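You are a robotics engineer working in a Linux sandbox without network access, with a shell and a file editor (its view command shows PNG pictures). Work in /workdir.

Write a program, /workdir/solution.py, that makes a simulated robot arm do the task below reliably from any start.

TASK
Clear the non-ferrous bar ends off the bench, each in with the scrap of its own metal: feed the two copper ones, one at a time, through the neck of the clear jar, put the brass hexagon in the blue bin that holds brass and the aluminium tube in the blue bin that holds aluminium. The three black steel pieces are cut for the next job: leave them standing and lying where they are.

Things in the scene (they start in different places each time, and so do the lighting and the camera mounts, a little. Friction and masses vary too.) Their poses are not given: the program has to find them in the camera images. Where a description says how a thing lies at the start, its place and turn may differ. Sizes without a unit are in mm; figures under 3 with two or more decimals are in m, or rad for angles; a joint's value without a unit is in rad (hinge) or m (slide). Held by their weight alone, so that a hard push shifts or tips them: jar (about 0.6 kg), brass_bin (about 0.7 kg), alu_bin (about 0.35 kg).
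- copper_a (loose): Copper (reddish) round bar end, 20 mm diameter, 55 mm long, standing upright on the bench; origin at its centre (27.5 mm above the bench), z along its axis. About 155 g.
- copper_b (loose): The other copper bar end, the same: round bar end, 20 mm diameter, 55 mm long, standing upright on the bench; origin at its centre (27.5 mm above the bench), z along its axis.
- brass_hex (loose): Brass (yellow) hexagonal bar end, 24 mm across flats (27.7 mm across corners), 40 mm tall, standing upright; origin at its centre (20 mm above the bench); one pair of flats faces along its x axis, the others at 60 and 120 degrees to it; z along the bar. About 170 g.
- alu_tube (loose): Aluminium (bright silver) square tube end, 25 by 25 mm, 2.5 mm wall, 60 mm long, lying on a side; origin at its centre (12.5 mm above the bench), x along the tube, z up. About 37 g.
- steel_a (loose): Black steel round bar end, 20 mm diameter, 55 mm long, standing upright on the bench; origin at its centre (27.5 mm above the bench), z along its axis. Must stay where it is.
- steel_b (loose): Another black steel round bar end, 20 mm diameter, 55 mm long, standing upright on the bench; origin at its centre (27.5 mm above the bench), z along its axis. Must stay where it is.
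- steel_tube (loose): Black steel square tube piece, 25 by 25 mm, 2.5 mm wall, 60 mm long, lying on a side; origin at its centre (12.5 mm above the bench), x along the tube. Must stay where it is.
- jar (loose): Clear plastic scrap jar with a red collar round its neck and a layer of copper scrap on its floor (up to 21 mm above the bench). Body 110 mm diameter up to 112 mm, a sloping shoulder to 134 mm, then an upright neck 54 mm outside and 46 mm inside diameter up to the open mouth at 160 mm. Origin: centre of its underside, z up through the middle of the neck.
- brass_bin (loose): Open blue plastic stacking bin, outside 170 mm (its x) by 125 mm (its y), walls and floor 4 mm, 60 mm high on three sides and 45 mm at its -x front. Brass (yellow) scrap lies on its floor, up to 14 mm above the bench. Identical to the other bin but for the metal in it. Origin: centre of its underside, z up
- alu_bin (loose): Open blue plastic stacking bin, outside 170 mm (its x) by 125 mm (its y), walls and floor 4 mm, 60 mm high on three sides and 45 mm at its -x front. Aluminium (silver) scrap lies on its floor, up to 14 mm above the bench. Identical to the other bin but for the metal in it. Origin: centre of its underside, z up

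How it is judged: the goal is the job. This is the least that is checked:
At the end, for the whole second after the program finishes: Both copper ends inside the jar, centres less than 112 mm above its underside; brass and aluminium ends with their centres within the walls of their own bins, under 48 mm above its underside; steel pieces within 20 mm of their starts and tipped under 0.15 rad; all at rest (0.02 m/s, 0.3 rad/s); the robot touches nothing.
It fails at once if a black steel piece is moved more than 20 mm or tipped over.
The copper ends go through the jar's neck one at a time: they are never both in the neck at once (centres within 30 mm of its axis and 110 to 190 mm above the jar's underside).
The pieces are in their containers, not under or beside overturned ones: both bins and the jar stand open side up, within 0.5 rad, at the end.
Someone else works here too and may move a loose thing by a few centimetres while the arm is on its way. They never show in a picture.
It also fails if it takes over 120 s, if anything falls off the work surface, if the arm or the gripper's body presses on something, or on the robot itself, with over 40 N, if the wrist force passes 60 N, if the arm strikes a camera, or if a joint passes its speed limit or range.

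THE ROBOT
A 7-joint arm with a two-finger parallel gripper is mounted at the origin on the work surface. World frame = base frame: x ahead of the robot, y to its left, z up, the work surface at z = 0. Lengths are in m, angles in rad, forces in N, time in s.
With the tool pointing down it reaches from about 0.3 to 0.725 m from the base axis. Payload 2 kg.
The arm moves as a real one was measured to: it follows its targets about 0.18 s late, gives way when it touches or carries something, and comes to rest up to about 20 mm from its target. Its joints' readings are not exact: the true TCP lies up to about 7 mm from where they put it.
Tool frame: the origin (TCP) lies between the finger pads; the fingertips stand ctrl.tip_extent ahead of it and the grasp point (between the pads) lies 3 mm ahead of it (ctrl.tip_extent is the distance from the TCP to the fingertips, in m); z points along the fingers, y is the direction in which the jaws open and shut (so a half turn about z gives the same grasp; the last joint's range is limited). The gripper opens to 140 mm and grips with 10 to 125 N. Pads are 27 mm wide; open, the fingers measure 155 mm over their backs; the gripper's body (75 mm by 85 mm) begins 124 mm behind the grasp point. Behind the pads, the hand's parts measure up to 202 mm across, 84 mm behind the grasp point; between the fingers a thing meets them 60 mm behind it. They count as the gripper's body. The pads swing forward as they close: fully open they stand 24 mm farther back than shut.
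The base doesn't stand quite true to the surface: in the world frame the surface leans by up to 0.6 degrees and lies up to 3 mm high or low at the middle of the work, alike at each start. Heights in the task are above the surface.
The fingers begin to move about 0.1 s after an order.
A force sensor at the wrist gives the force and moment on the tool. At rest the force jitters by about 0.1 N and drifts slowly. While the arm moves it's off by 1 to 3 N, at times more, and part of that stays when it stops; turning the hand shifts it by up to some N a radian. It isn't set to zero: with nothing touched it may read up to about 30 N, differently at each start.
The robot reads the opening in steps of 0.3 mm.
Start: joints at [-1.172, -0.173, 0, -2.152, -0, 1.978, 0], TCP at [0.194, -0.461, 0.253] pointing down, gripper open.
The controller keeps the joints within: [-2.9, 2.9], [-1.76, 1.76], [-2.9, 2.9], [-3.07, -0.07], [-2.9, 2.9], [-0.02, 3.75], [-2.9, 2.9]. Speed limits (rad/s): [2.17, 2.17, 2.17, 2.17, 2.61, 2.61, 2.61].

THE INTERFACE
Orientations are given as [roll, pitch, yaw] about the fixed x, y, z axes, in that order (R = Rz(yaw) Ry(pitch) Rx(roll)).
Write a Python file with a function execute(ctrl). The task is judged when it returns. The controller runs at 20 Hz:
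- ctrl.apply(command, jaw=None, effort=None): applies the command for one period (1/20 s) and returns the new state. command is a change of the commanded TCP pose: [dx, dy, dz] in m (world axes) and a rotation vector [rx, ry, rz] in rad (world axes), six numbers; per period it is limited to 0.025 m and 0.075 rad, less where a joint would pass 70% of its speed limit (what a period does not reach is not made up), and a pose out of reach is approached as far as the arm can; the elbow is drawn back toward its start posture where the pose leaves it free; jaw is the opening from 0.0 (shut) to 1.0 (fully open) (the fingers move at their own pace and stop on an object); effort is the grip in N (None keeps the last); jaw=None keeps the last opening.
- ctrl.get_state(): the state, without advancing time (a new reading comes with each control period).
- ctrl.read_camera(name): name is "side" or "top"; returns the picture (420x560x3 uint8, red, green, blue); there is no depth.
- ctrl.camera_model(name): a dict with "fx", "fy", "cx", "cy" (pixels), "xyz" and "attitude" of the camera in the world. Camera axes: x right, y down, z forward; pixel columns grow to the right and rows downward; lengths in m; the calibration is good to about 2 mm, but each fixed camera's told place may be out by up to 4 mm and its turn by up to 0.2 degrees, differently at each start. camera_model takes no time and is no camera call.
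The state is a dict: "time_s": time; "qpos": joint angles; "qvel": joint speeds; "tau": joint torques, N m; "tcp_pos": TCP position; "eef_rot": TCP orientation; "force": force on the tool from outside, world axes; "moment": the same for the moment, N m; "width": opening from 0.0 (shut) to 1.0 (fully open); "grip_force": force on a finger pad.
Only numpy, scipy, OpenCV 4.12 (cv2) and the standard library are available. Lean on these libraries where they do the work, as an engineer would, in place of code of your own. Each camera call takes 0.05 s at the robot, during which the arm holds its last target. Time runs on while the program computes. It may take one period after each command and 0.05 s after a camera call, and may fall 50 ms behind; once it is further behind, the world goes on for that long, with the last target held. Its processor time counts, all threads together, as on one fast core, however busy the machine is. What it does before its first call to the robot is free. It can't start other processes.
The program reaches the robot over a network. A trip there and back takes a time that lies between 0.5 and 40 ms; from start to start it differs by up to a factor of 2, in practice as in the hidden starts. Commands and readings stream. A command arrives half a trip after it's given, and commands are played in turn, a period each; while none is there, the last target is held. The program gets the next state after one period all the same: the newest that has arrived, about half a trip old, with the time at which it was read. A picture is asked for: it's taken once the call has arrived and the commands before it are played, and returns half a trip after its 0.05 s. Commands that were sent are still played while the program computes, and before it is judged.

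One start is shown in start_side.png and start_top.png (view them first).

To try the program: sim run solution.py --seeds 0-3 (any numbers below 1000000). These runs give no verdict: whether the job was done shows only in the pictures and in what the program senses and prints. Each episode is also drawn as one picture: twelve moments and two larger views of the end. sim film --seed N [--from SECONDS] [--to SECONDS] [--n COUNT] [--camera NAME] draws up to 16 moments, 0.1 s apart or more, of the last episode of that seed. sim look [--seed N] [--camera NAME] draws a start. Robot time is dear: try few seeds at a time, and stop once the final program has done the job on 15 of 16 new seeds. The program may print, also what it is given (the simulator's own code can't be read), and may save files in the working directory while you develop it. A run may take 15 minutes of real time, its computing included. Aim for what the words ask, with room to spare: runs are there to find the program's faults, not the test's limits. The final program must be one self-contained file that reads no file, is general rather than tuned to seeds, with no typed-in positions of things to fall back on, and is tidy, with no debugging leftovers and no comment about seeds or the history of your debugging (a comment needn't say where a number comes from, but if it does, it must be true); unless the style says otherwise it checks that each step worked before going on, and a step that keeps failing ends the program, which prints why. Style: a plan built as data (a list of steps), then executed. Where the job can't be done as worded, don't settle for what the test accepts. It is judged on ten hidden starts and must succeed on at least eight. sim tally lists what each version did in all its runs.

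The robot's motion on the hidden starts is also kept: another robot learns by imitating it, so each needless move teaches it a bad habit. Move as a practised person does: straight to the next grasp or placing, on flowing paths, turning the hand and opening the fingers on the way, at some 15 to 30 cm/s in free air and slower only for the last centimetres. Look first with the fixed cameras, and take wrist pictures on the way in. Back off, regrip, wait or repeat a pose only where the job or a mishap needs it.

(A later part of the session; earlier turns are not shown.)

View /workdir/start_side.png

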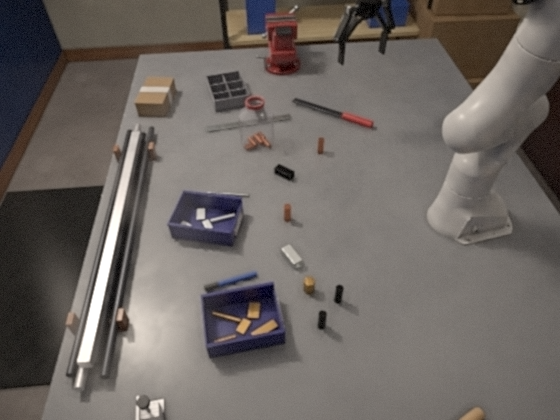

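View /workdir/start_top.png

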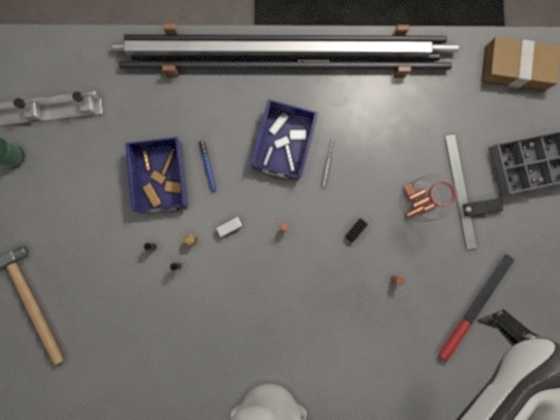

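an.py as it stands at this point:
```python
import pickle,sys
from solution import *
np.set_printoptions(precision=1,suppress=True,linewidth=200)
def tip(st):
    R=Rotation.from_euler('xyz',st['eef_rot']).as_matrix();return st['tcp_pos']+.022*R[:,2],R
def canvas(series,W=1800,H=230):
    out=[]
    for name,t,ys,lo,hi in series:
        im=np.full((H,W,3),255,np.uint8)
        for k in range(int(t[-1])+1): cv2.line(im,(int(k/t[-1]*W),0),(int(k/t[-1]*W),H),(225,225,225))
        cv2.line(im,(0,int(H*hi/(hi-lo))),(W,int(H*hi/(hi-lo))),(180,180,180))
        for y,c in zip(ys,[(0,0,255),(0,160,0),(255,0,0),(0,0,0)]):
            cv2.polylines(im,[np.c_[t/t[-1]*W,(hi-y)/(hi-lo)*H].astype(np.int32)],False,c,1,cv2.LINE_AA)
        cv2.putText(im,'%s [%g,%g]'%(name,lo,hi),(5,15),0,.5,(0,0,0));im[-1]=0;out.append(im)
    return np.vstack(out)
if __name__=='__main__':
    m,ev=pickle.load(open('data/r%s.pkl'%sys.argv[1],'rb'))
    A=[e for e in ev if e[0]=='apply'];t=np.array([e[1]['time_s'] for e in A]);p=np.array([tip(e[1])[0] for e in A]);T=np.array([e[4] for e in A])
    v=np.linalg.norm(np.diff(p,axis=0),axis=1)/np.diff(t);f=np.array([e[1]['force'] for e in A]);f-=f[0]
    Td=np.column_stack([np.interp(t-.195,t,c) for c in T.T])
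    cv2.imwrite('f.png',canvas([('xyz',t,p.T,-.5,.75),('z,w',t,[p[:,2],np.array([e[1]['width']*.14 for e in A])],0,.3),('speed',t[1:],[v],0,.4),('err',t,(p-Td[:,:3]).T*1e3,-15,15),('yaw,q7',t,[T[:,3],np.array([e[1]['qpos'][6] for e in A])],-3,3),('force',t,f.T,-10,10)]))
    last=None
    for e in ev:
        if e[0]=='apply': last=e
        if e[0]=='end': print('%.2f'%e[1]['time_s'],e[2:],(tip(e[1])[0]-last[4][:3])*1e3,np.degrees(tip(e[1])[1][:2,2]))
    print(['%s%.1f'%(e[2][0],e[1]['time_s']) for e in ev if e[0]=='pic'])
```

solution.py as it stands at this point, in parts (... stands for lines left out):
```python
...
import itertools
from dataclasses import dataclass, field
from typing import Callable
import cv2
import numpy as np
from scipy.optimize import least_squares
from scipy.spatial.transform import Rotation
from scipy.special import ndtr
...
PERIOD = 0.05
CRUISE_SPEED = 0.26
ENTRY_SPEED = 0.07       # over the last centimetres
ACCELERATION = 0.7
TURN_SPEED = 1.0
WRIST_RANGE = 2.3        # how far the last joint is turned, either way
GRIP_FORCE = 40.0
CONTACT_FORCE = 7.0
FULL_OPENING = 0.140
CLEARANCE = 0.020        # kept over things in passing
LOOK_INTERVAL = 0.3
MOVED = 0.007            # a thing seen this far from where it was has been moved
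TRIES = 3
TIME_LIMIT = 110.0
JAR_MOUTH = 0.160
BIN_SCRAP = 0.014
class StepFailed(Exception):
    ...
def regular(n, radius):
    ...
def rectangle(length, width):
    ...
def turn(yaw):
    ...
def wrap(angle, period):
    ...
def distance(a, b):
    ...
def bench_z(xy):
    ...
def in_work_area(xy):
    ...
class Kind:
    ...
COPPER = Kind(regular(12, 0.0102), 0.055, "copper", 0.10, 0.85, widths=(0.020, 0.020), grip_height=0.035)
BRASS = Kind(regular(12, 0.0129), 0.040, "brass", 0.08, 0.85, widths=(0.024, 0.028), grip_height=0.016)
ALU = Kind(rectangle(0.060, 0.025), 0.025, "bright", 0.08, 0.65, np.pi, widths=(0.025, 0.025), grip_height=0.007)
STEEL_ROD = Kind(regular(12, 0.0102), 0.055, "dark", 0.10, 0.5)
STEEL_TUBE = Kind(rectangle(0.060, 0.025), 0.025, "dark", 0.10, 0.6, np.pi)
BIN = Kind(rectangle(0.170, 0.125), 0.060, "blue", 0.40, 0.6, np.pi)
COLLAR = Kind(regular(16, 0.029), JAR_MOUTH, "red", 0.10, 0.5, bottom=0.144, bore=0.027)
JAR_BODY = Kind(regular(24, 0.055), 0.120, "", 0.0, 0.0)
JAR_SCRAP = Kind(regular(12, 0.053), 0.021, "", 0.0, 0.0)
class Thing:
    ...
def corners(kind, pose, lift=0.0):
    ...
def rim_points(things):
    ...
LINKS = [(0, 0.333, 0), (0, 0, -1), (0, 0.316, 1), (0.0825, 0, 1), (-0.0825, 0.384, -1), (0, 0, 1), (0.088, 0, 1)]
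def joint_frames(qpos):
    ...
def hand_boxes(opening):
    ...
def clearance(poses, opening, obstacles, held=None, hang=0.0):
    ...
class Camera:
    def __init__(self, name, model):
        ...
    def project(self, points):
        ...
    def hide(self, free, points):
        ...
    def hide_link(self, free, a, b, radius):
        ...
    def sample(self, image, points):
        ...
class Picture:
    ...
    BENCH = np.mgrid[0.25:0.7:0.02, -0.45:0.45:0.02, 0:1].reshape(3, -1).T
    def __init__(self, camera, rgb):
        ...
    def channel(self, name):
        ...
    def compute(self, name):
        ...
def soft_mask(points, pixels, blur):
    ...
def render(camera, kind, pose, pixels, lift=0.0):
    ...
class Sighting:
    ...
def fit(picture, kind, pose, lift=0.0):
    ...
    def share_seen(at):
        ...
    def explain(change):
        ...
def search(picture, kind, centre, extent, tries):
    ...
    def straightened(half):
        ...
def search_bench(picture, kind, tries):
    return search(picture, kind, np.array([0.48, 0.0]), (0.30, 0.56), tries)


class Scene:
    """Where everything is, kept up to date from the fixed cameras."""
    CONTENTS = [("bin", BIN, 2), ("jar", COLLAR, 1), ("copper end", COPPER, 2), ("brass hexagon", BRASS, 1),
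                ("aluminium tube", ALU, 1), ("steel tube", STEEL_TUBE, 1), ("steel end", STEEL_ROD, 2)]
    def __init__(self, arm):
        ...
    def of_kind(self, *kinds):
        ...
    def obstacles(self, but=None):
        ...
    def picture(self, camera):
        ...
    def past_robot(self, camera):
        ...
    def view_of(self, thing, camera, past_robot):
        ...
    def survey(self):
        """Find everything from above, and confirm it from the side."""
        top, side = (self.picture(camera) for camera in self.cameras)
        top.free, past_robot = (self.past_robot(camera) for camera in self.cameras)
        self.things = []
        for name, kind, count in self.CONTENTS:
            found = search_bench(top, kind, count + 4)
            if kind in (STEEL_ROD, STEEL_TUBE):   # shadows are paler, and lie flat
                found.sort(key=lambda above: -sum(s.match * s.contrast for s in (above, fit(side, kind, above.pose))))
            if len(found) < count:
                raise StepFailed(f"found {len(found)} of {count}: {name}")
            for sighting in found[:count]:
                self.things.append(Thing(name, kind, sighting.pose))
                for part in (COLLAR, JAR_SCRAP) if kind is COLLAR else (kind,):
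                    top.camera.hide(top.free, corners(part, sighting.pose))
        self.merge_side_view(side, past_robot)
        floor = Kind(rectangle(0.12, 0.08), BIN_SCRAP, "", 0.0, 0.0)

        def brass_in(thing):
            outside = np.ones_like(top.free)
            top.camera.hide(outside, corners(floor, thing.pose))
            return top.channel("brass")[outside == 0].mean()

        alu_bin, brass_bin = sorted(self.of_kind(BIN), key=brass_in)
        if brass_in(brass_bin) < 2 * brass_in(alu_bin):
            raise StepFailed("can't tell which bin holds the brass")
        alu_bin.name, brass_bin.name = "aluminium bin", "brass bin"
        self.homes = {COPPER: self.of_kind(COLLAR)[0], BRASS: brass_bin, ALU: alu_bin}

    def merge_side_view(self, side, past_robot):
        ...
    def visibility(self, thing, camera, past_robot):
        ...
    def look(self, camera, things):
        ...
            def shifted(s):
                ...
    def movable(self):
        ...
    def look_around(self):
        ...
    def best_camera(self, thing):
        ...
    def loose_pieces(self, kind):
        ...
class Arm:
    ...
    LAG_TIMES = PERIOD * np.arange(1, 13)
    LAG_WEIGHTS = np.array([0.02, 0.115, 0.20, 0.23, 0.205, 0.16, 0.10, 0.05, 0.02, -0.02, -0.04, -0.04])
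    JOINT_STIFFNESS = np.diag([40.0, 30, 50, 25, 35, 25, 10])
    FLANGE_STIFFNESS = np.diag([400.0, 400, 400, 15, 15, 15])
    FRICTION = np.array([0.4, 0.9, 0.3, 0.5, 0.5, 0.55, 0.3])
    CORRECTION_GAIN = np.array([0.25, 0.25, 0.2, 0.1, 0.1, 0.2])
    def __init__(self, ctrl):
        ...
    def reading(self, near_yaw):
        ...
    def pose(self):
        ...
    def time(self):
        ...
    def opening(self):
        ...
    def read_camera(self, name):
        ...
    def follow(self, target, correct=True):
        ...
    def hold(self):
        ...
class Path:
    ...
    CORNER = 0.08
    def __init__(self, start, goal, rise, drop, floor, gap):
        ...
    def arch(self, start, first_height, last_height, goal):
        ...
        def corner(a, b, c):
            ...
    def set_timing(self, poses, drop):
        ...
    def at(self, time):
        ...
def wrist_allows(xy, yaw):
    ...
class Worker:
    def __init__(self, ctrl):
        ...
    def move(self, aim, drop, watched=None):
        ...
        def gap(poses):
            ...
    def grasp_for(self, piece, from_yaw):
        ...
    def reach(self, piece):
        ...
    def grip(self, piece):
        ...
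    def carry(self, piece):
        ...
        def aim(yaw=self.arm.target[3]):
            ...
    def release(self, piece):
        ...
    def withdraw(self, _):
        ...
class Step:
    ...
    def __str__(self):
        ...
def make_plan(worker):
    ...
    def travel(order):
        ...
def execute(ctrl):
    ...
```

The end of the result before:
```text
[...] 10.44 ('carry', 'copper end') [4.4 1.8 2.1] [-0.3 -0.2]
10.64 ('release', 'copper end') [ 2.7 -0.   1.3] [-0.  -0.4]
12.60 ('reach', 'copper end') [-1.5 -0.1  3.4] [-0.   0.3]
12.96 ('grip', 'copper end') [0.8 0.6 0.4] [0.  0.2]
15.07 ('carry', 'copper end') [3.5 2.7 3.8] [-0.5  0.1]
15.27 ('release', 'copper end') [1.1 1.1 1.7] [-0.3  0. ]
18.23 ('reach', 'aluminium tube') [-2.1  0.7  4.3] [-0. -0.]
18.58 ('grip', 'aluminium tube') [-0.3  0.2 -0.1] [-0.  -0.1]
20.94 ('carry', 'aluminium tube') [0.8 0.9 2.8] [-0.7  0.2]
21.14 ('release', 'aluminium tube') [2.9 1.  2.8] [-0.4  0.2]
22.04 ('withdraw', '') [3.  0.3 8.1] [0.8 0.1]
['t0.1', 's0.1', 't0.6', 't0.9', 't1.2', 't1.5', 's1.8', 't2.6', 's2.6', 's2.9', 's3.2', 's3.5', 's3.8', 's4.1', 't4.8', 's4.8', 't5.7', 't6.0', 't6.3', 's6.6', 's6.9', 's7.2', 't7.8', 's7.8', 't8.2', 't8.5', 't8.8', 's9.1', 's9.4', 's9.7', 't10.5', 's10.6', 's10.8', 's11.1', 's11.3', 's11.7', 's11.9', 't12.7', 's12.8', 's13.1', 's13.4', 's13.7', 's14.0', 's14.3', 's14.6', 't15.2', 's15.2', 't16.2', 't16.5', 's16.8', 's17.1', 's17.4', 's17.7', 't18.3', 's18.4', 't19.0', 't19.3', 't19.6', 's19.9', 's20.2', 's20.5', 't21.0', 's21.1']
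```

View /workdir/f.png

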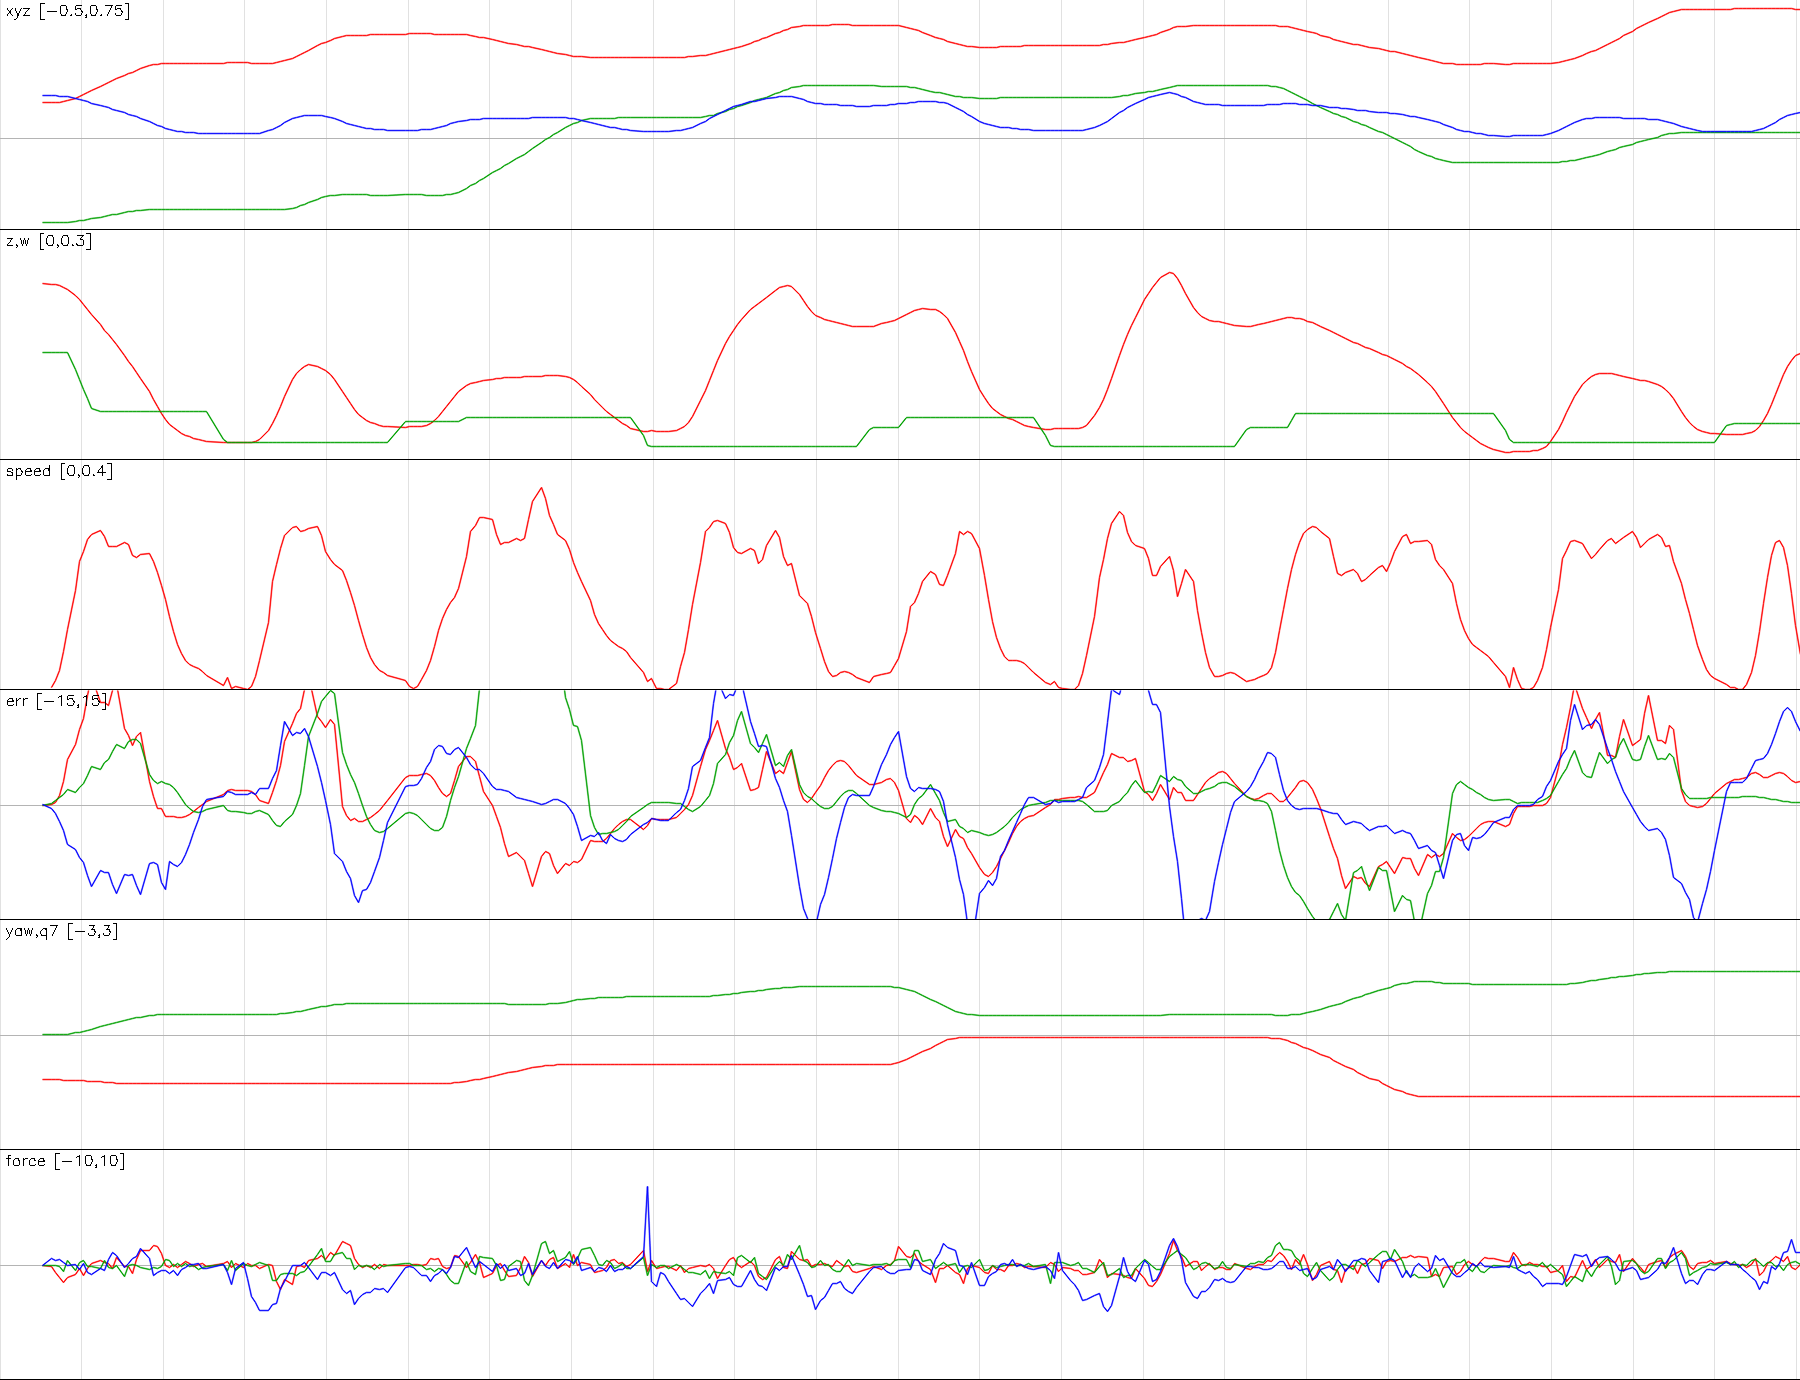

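```bash
cd /workdir; sed -i 's/t-.195/t-.145/' an.py; python3 an.py 3 >/dev/null; cat > an2.py <<'E'
import pickle,sys
from solution import *
from an import tip
np.set_printoptions(precision=1,suppress=True,linewidth=200)
class C:
    tip_extent=.022
    def __init__(s,m,st): s.m=m;s.st=st
    def get_state(s): return s.st
    def camera_model(s,n): return s.m[n]
KN={'copper end':COPPER,'brass hexagon':BRASS,'aluminium tube':ALU,'jar':COLLAR,'brass bin':BIN,'aluminium bin':BIN,'steel end':STEEL_ROD,'steel tube':STEEL_TUBE}
def restore(m,e):
    w=Worker(C(m,e[1]));sc=w.scene;sc.image_shape=(420,560)
    for c,x in zip(sc.cameras,e[7]): c.xyz=x
    sc.things=[Thing(n,KN[n],p) for n,p in e[5]]
    return w
if __name__=='__main__':
  tiles=[]
  for seed in sys.argv[1:]:
    m,ev=pickle.load(open('data/r%s.pkl'%seed,'rb'));step=None
    for i,e in enumerate(ev):
        if e[0]=='begin': step=e[2:];tr=[]
        if e[0]=='apply' and step: tr.append(tip(e[1])[0]);goal=e[4]
        if e[0]=='end' and step[0] in('carry','reach'):
            tr=np.array(tr);k=tr[:,2].argmax();tr=tr[k:];cu=step==('carry','copper end')
            dz=.029 if cu else {'c':.02,'b':.024,'a':.018}[step[1][0]] if step[0]=='reach' else .03
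            if step[0]=='reach' or cu: print(seed,step,'lateral err at entry',np.array([np.interp(-goal[2]-dz,-tr[:,2],tr[:,j])-goal[j] for j in(0,1)])*1e3,'end',(tr[-1]-goal[:3])*1e3)
        if e[0]=='pic' and e[2]=='side' and e[6]=='copper end' and step[0]=='carry':
            w=restore(m,e);sc=w.scene;cam=sc.cameras[1];P=Picture(cam,e[3]);pr=sc.past_robot(cam);jar=sc.of_kind(COLLAR)[0]
            p=w.arm.pose;held=Thing('',COPPER,p[[0,1,3]]);P.free=sc.view_of(held,cam,pr)
            a=tip(e[4])[0];lift=p[2]-.035-bench_z(p)
            s=fit(P,COPPER,held.pose,lift)
            print('    t%.2f'%e[1]['time_s'],'to go',(p[:2]-jar.pose[:2])*1e3,'z%.0f'%(p[2]*1e3),'step',(p[:3]-a)*1e3,'bar-tip',(s.pose[:2]-p[:2])*1e3,'seen %.2f m %.2f'%(s.seen,s.match),'yaw %.1f'%p[3])
            lastpic=(e,w)
        if e[0]=='end' and step==('carry','copper end'):
            e,w=lastpic;cam=w.scene.cameras[1];u=cam.project([*w.scene.of_kind(COLLAR)[0].pose[:2],.18]).astype(int);o=u-[30,36];Z=5
            t=cv2.warpAffine(e[3],np.array([[Z,0,-o[0]*Z],[0,Z,-o[1]*Z]],float),(60*Z,72*Z),flags=cv2.INTER_CUBIC);tiles.append(t)
  while len(tiles)%6: tiles.append(tiles[0]*0)
  cv2.imwrite('g.png',np.vstack([np.hstack(tiles[i:i+6]) for i in range(0,len(tiles),6)])[...,::-1])
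E
python3 an2.py 0 1 2 3
```

View /workdir/f.png

View /workdir/g.png

```text
0 ('reach', 'brass hexagon') lateral err at entry [-2.9 -0.1] end [-0.3 -2.6 -1.2]
0 ('reach', 'copper end') lateral err at entry [-8.7 -0.5] end [-2.3 -0.7  0.6]
    t11.93 to go [ -39.7 -220.9] z188 step [ 0.9 11.2  4.9] bar-tip [-5.9 -5.3] seen 0.53 m 0.97 yaw -1.7
    t12.23 to go [ -28.1 -148.7] z218 step [ 2.1 12.9  5. ] bar-tip [-6.9 -7.7] seen 0.45 m 0.97 yaw -1.7
    t12.53 to go [-15.  -74.3] z245 step [ 2.3 12.2  3.9] bar-tip [-7.8 -9. ] seen 0.37 m 0.97 yaw -1.7
    t12.84 to go [-4.  -8.7] z234 step [ 0.   7.1 -8.8] bar-tip [-5.3 -8.2] seen 0.35 m 0.82 yaw -1.7
0 ('carry', 'copper end') lateral err at entry [-2.6 -3.8] end [ 2.8  0.7 -0.2]
0 ('reach', 'copper end') lateral err at entry [-5.5  6.1] end [-2.5 -0.5  0.1]
    t18.65 to go [ -66.6 -148.6] z211 step [ 5.5 11.7  4.7] bar-tip [-9.3 -7.1] seen 0.45 m 0.95 yaw -1.7
    t18.95 to go [-37.7 -75. ] z240 step [ 4.4 12.6  4.7] bar-tip [-8.8 -8.7] seen 0.40 m 0.97 yaw -1.7
    t19.25 to go [ -9.7 -13.9] z240 step [ 4.1  7.3 -5.7] bar-tip [-7.9 -0. ] seen 0.44 m 0.15 yaw -1.7
0 ('carry', 'copper end') lateral err at entry [-5.5 -5. ] end [ 2.5  1.3 -0.8]
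0 ('reach', 'aluminium tube') lateral err at entry [-5.6  2.6] end [-2.2  0.2  1.9]
1 ('reach', 'aluminium tube') lateral err at entry [-4.7  0.8] end [0.8 0.  2.8]
1 ('reach', 'copper end') lateral err at entry [-4.9 -7. ] end [-2.2 -0.9  1.3]
    t13.70 to go [-47.1 156.8] z246 step [  3.8 -12.1   2.9] bar-tip [-3.6 56.1] seen 0.90 m 0.95 yaw -0.3
    t14.00 to go [-24.9  82.6] z262 step [  3.7 -12.6   1.8] bar-tip [0. 0.] seen 0.00 m 0.00 yaw -0.3
    t14.30 to go [-6.5 13. ] z244 step [ 1.  -8.  -7.8] bar-tip [-0.4 57.8] seen 0.64 m 0.94 yaw -0.3
1 ('carry', 'copper end') lateral err at entry [-2.1  3.5] end [0.3 2.5 1.2]
1 ('reach', 'copper end') lateral err at entry [-7.1 -4. ] end [-2.2 -1.5  1.4]
    t20.12 to go [-52.1 134.4] z206 step [  2.9 -10.2   5.8] bar-tip [-1.7 52.8] seen 0.62 m 0.93 yaw -0.4
    t20.42 to go [-27.2  72.5] z238 step [  4.5 -11.1   5. ] bar-tip [0. 0.] seen 0.00 m 0.00 yaw -0.4
    t20.72 to go [-4.3 11.7] z237 step [ 2.  -6.6 -6.3] bar-tip [-0.  52.9] seen 0.49 m 0.94 yaw -0.4
1 ('carry', 'copper end') lateral err at entry [-3.6  4.7] end [ 2.2 -0.9 -0.2]
1 ('reach', 'brass hexagon') lateral err at entry [-7.3 -1.3] end [-2.1 -0.1  1. ]
2 ('reach', 'aluminium tube') lateral err at entry [0.5 0.1] end [-0.1 -0.1  2.9]
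2 ('reach', 'copper end') lateral err at entry [-9.7  0.9] end [-2.5 -0.6  1. ]
    t14.30 to go [-6.2 85.8] z255 step [  0.6 -13.2   2. ] bar-tip [0. 0.] seen 0.00 m 0.00 yaw -1.6
    t14.60 to go [-3.8 17.1] z245 step [-0.9 -7.9 -5.9] bar-tip [ 5.3 16.5] seen 0.62 m 0.95 yaw -1.6
2 ('carry', 'copper end') lateral err at entry [-1.4  3.1] end [ 2.  -2.3  0.1]
2 ('reach', 'copper end') lateral err at entry [-5.3 -0.4] end [-2.9  0.1  0. ]
    t18.37 to go [-88.5 154.8] z42 step [ 0. -0.  0.] bar-tip [2.9 5.1] seen 0.36 m 0.97 yaw -1.0
    t18.72 to go [-83.2 151.5] z58 step [ 1.2 -1.1  7.4] bar-tip [ 1.9 15.8] seen 0.54 m 0.92 yaw -1.0
    t19.02 to go [-66.1 125. ] z140 step [ 3.4 -7.2 16.8] bar-tip [ 1.  51.4] seen 0.91 m 0.76 yaw -1.0
    t19.32 to go [-50.   82.1] z207 step [ 3.1 -7.7  9.1] bar-tip [ 1.6 46. ] seen 0.85 m 0.78 yaw -1.0
    t19.62 to go [-19.7  29.3] z243 step [ 6.3 -9.4  2.6] bar-tip [-2.  51.5] seen 0.60 m 0.83 yaw -1.0
2 ('carry', 'copper end') lateral err at entry [-4.8  4.5] end [ 2.  -1.4 -0.8]
2 ('reach', 'brass hexagon') lateral err at entry [-7.3 -4.3] end [-1.4 -0.5  2.2]
3 ('reach', 'brass hexagon') lateral err at entry [-1.5  2.5] end [ 0.1 -0.9  3.6]
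3 ('reach', 'copper end') lateral err at entry [-3.8 -3.7] end [-1.9 -2.1  4.8]
    t9.14 to go [-102.5  -97.3] z190 step [8.6 8.7 7. ] bar-tip [0. 0.] seen 0.00 m 0.00 yaw -0.8
    t9.44 to go [-52.3 -51.6] z217 step [9.3 8.7 4.7] bar-tip [0. 0.] seen 0.00 m 0.00 yaw -0.8
    t9.74 to go [-4.2 -4.1] z222 step [ 5.9  5.9 -4. ] bar-tip [0. 0.] seen 0.00 m 0.00 yaw -0.8
3 ('carry', 'copper end') lateral err at entry [0.2 1. ] end [4.4 1.8 2.1]
3 ('reach', 'copper end') lateral err at entry [-7.2 -3.3] end [-1.5 -0.1  3.4]
    t13.06 to go [-106.6  -61.7] z41 step [0. 0. 0.] bar-tip [0. 0.] seen 0.00 m 0.00 yaw -0.1
    t13.36 to go [-106.3  -62.7] z51 step [ 0.2 -0.4  5.1] bar-tip [0. 0.] seen 0.00 m 0.00 yaw -0.1
    t13.66 to go [-95.  -58.7] z121 step [ 3.   2.  14.8] bar-tip [0. 0.] seen 0.00 m 0.00 yaw -0.1
    t13.97 to go [-69.1 -39.8] z199 step [ 6.1  4.  12.3] bar-tip [0. 0.] seen 0.00 m 0.00 yaw -0.1
    t14.27 to go [-28.9 -14.1] z243 step [8.5 5.3 5. ] bar-tip [0. 0.] seen 0.00 m 0.00 yaw -0.1
    t14.57 to go [-0.4  1.3] z208 step [  0.8   0.1 -10. ] bar-tip [0. 0.] seen 0.00 m 0.00 yaw -0.1
3 ('carry', 'copper end') lateral err at entry [0.3 1.4] end [3.5 2.7 3.8]
3 ('reach', 'aluminium tube') lateral err at entry [-3.7  2. ] end [-2.1  0.7  4.3]
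```

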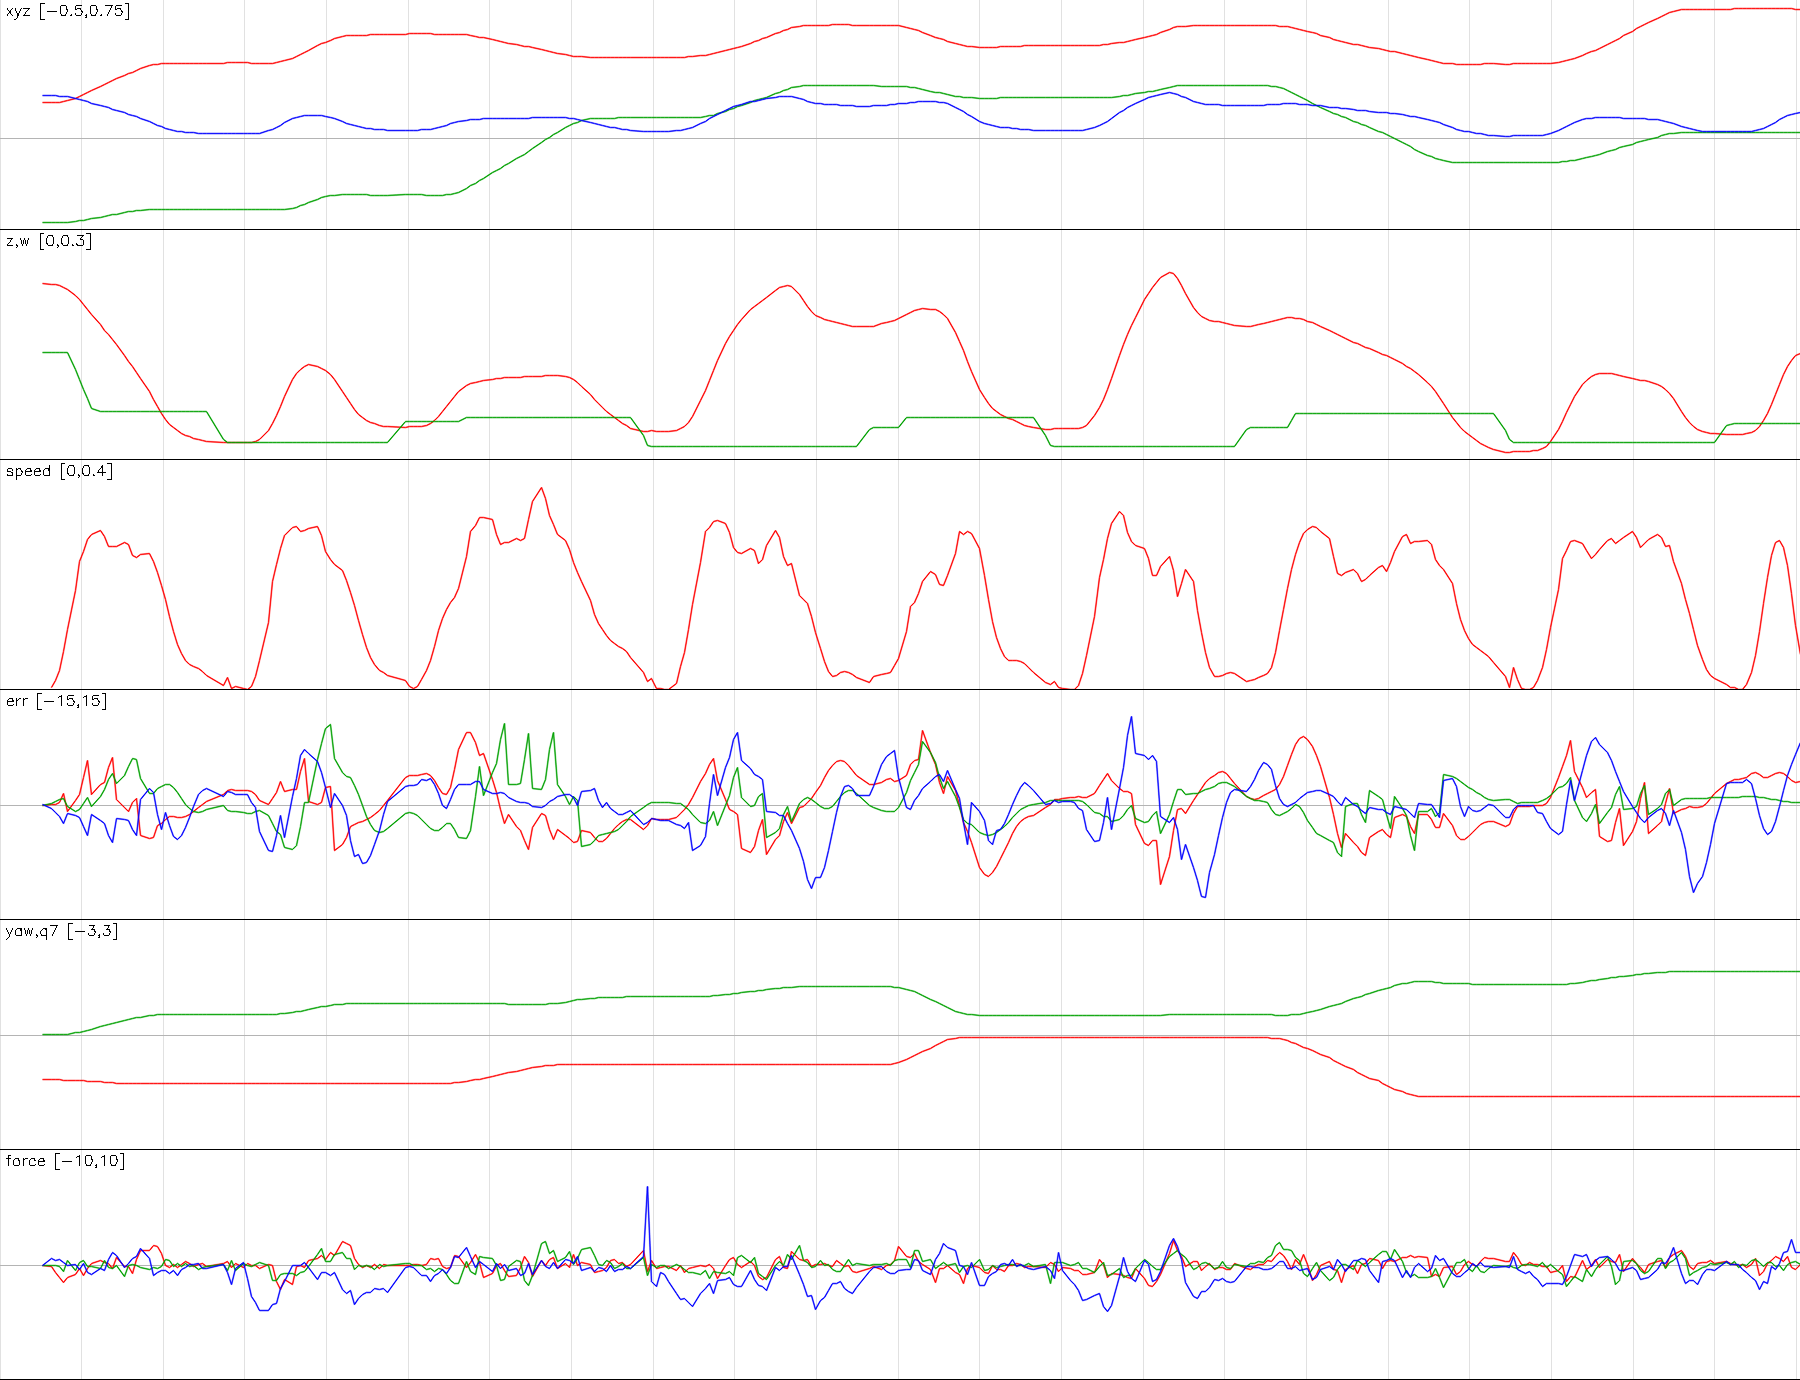

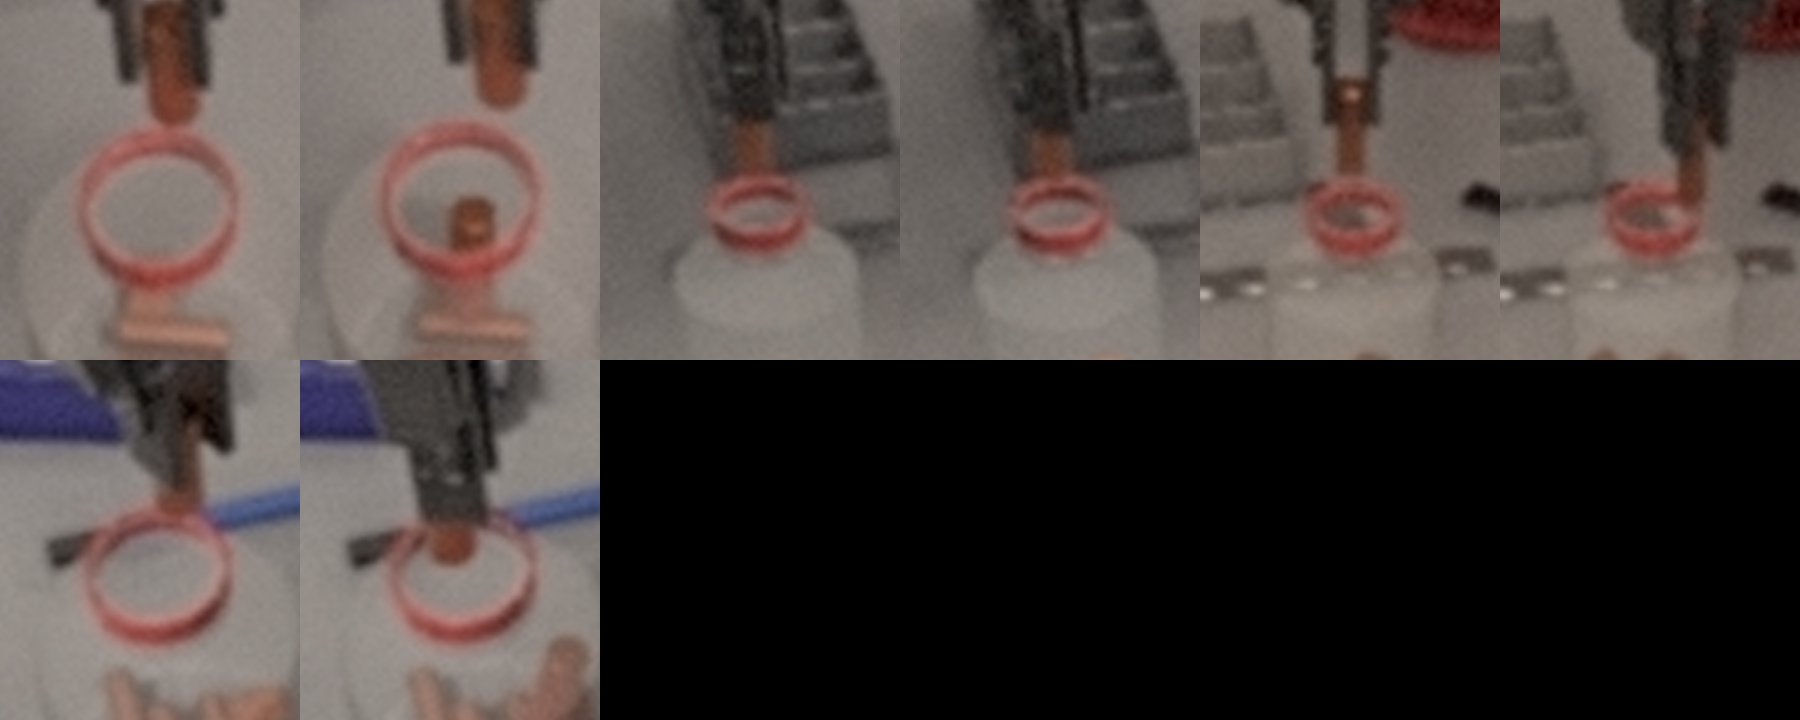

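```bash
cd /workdir; sed -n '/^# -* the steps/,$p' solution.py | head -70; cat > an3.py <<'E'
from an2 import *
import solution
def heldfit(w,P,hang,st):
    sc=w.scene;cam=P.camera;w.arm.state=st;p=w.arm.pose;lift=p[2]-hang-bench_z(p)
    held=Thing('',COPPER,p[[0,1,3]]);free=sc.past_robot(cam)
    j=sc.of_kind(COLLAR)[0];cam.hide(free,corners(COLLAR,j.pose));cam.hide(free,corners(JAR_SCRAP,j.pose))
    im=cam.project(corners(COPPER,held.pose,lift));(l,t),(r,b)=(im.min(0)-5).astype(int),(im.max(0)+7).astype(int)
    v,u=np.mgrid[max(t,0):min(b,420),l:r].reshape(2,-1);k=free[v,u]>0;px=np.c_[u,v][k].astype(float);y=P.channel('copper')[v[k],u[k]]
    def ex(c):
        B=np.c_[sum(render(cam,COPPER,held.pose+[*(c-1)*1e-3,0],px,lift)),np.ones(len(y))];return B@np.linalg.lstsq(B,y)[0]-y
    if len(y)<30: return None
    r=least_squares(ex,[1,1.],diff_step=.05,x_scale=3);cov=sum(render(cam,COPPER,held.pose+[*(r.x-1)*1e-3,0],px,lift)).sum()
    return r.x-1,1-r.fun.var()/y.var(),cov
for seed in sys.argv[1:]:
    m,ev=pickle.load(open('data/r%s.pkl'%seed,'rb'));step=None
    for e in ev:
        if e[0]=='begin': step=e[2:];res=[]
        if e[0]=='end' and step[0]=='grip': p=tip(e[1])[0];hang=p[2]-bench_z(p)
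        if e[0]=='pic' and e[2]=='side' and step==('carry','copper end'):
            w=restore(m,e);P=Picture(w.scene.cameras[1],e[3]);r=heldfit(w,P,hang,e[4])
            if r and r[1]>.9 and r[2]>12 and w.arm.pose[2]>.12: res.append(np.r_[r[0],r[2]])
        if e[0]=='end' and step==('carry','copper end'):
            print(seed,'jar',(w.scene.of_kind(COLLAR)[0].pose[:2]*100).round(),'yaw %.1f'%w.arm.pose[3],'bar-tip',np.median(res,0)[:2] if res else None,np.array(res).tolist() and np.array(res).round(0).astype(int).tolist())
E
python3 an3.py 0 1 2 3
```

```text
# ---------------------------------------------------------------- the steps

class Worker:
    def __init__(self, ctrl):
        self.arm = Arm(ctrl)
        self.scene = Scene(self.arm)
        self.rise = 0.0    # how far the hand has to go straight up from where it is

    def move(self, aim, drop, watched=None):
        """Go to the pose that aim() gives along with a jaw opening, following the watched thing if it is moved."""
        arm, scene = self.arm, self.scene
        goal, opening = aim()
        obstacles = scene.obstacles()
        span = arm.opening if scene.held else max(opening, min(arm.opening, 0.07))

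        def gap(poses):
            return clearance(poses, span, obstacles, scene.held, scene.hang)

        path = Path(arm.target, goal, self.rise, drop, 0.10 + (scene.hang if scene.held else 0), gap)
        self.rise = 0.01
        shift, clock, next_look, resting_force = np.zeros(4), 0.0, 0.0, None
        last_time, deadline = arm.time, arm.time + path.duration + 3.0
        while clock < path.duration or distance(arm.pose, goal) > 0.005 or abs(arm.pose[2] - goal[2]) > 0.005:
            # Take up a shift of the goal, slowing down if need be to be lined up before the last stretch.
            elapsed, last_time = np.clip(arm.time - last_time, PERIOD, 2.5 * PERIOD), arm.time
            left = goal - path.goal - shift
            needed = max(np.linalg.norm(left[:3]) / 0.15, abs(left[3]) / TURN_SPEED)
            shift += left * min(0.5, PERIOD / (needed + 1e-9))
            pace = np.clip((path.entry_time - clock) / (needed + 0.1), 0, 1) if needed > 0.03 else 1
            clock += elapsed * pace

            camera = None
            if watched and clock >= next_look and path.entry_time - 1.5 < clock < path.entry_time + 0.2:
                camera = scene.best_camera(watched)
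            pose, share = path.at(clock + (PERIOD / 2 if camera else 0))   # a picture holds the target a period
            if share > 0.05:
                arm.jaw = opening
            arm.follow(pose + share * shift)

            if camera:
                next_look = clock + LOOK_INTERVAL
                near = [thing for thing in scene.movable() if distance(thing.pose, goal) < 0.16]
                before = [thing.pose.copy() for thing in near]
                scene.look(camera, near)
                if any(distance(thing.pose, was) > 0 for thing, was in zip(near, before)):
                    goal, opening = aim(goal[3])
                    if clock > path.entry_time and distance(goal, path.goal + shift) > MOVED:
                        raise StepFailed(f"the {watched.name} was moved at the last moment")

            if scene.held and arm.opening < scene.held.kind.widths[0] - 0.008:
                raise StepFailed(f"dropped the {scene.held.name}")
            if clock <= path.entry_time or resting_force is None:
                resting_force = arm.state["force"] if resting_force is None else 0.8 * resting_force + 0.2 * arm.state["force"]
            if np.linalg.norm(arm.state["force"] - resting_force) > CONTACT_FORCE * (1 if clock > path.entry_time else 2):
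                arm.follow(arm.pose + [0, 0, 0.003, 0], correct=False)
                if distance(arm.pose, goal) < 0.005 and arm.pose[2] - goal[2] < 0.006:
                    return
                raise StepFailed("touched something on the way")
            if arm.time > deadline:
                raise StepFailed("the arm did not get there")

    def grasp_for(self, piece, from_yaw):
        """The grasp with room for the fingers and the least turn of the hand, and its jaw opening."""
        kind, xy = piece.kind, piece.pose[:2]
        if kind.symmetry:
            yaws = piece.pose[2] + kind.symmetry * np.arange(-3, 4)
        else:
            yaws = from_yaw + 0.1 * np.arange(-32, 33)
        yaws = yaws[wrist_allows(xy, yaws)]
        poses = np.c_[np.tile([*xy, bench_z(xy) + kind.grip_height], (len(yaws), 1)), yaws]
0 jar [57. 38.] yaw -1.7 bar-tip [-4.9  0.5] [[-5, 1, 136], [-5, 0, 149], [-5, -1, 156]]
0 jar [57. 38.] yaw -1.7 bar-tip [-4.6 -0.3] [[-5, -1, 159], [-5, 0, 169]]
1 jar [ 62. -31.] yaw -0.3 bar-tip [ 0.2 39.5] [[1, 10, 78], [-1, 69, 70]]
1 jar [ 62. -31.] yaw -0.4 bar-tip [ 1.4 35.2] [[2, 4, 39], [0, 67, 53]]
2 jar [ 51. -35.] yaw -1.6 bar-tip [ 4.5 15.1] [[4, 15, 94]]
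2 jar [ 51. -35.] yaw -1.0 bar-tip [3.2 7.3] [[3, 7, 63], [4, 8, 71]]
3 jar [61. 28.] yaw -0.8 bar-tip [ 0.2 -1.5] [[1, -2, 47], [0, -1, 56]]
3 jar [61. 28.] yaw -0.1 bar-tip [1.1 0.3] [[1, 0, 62], [1, 0, 69]]
```

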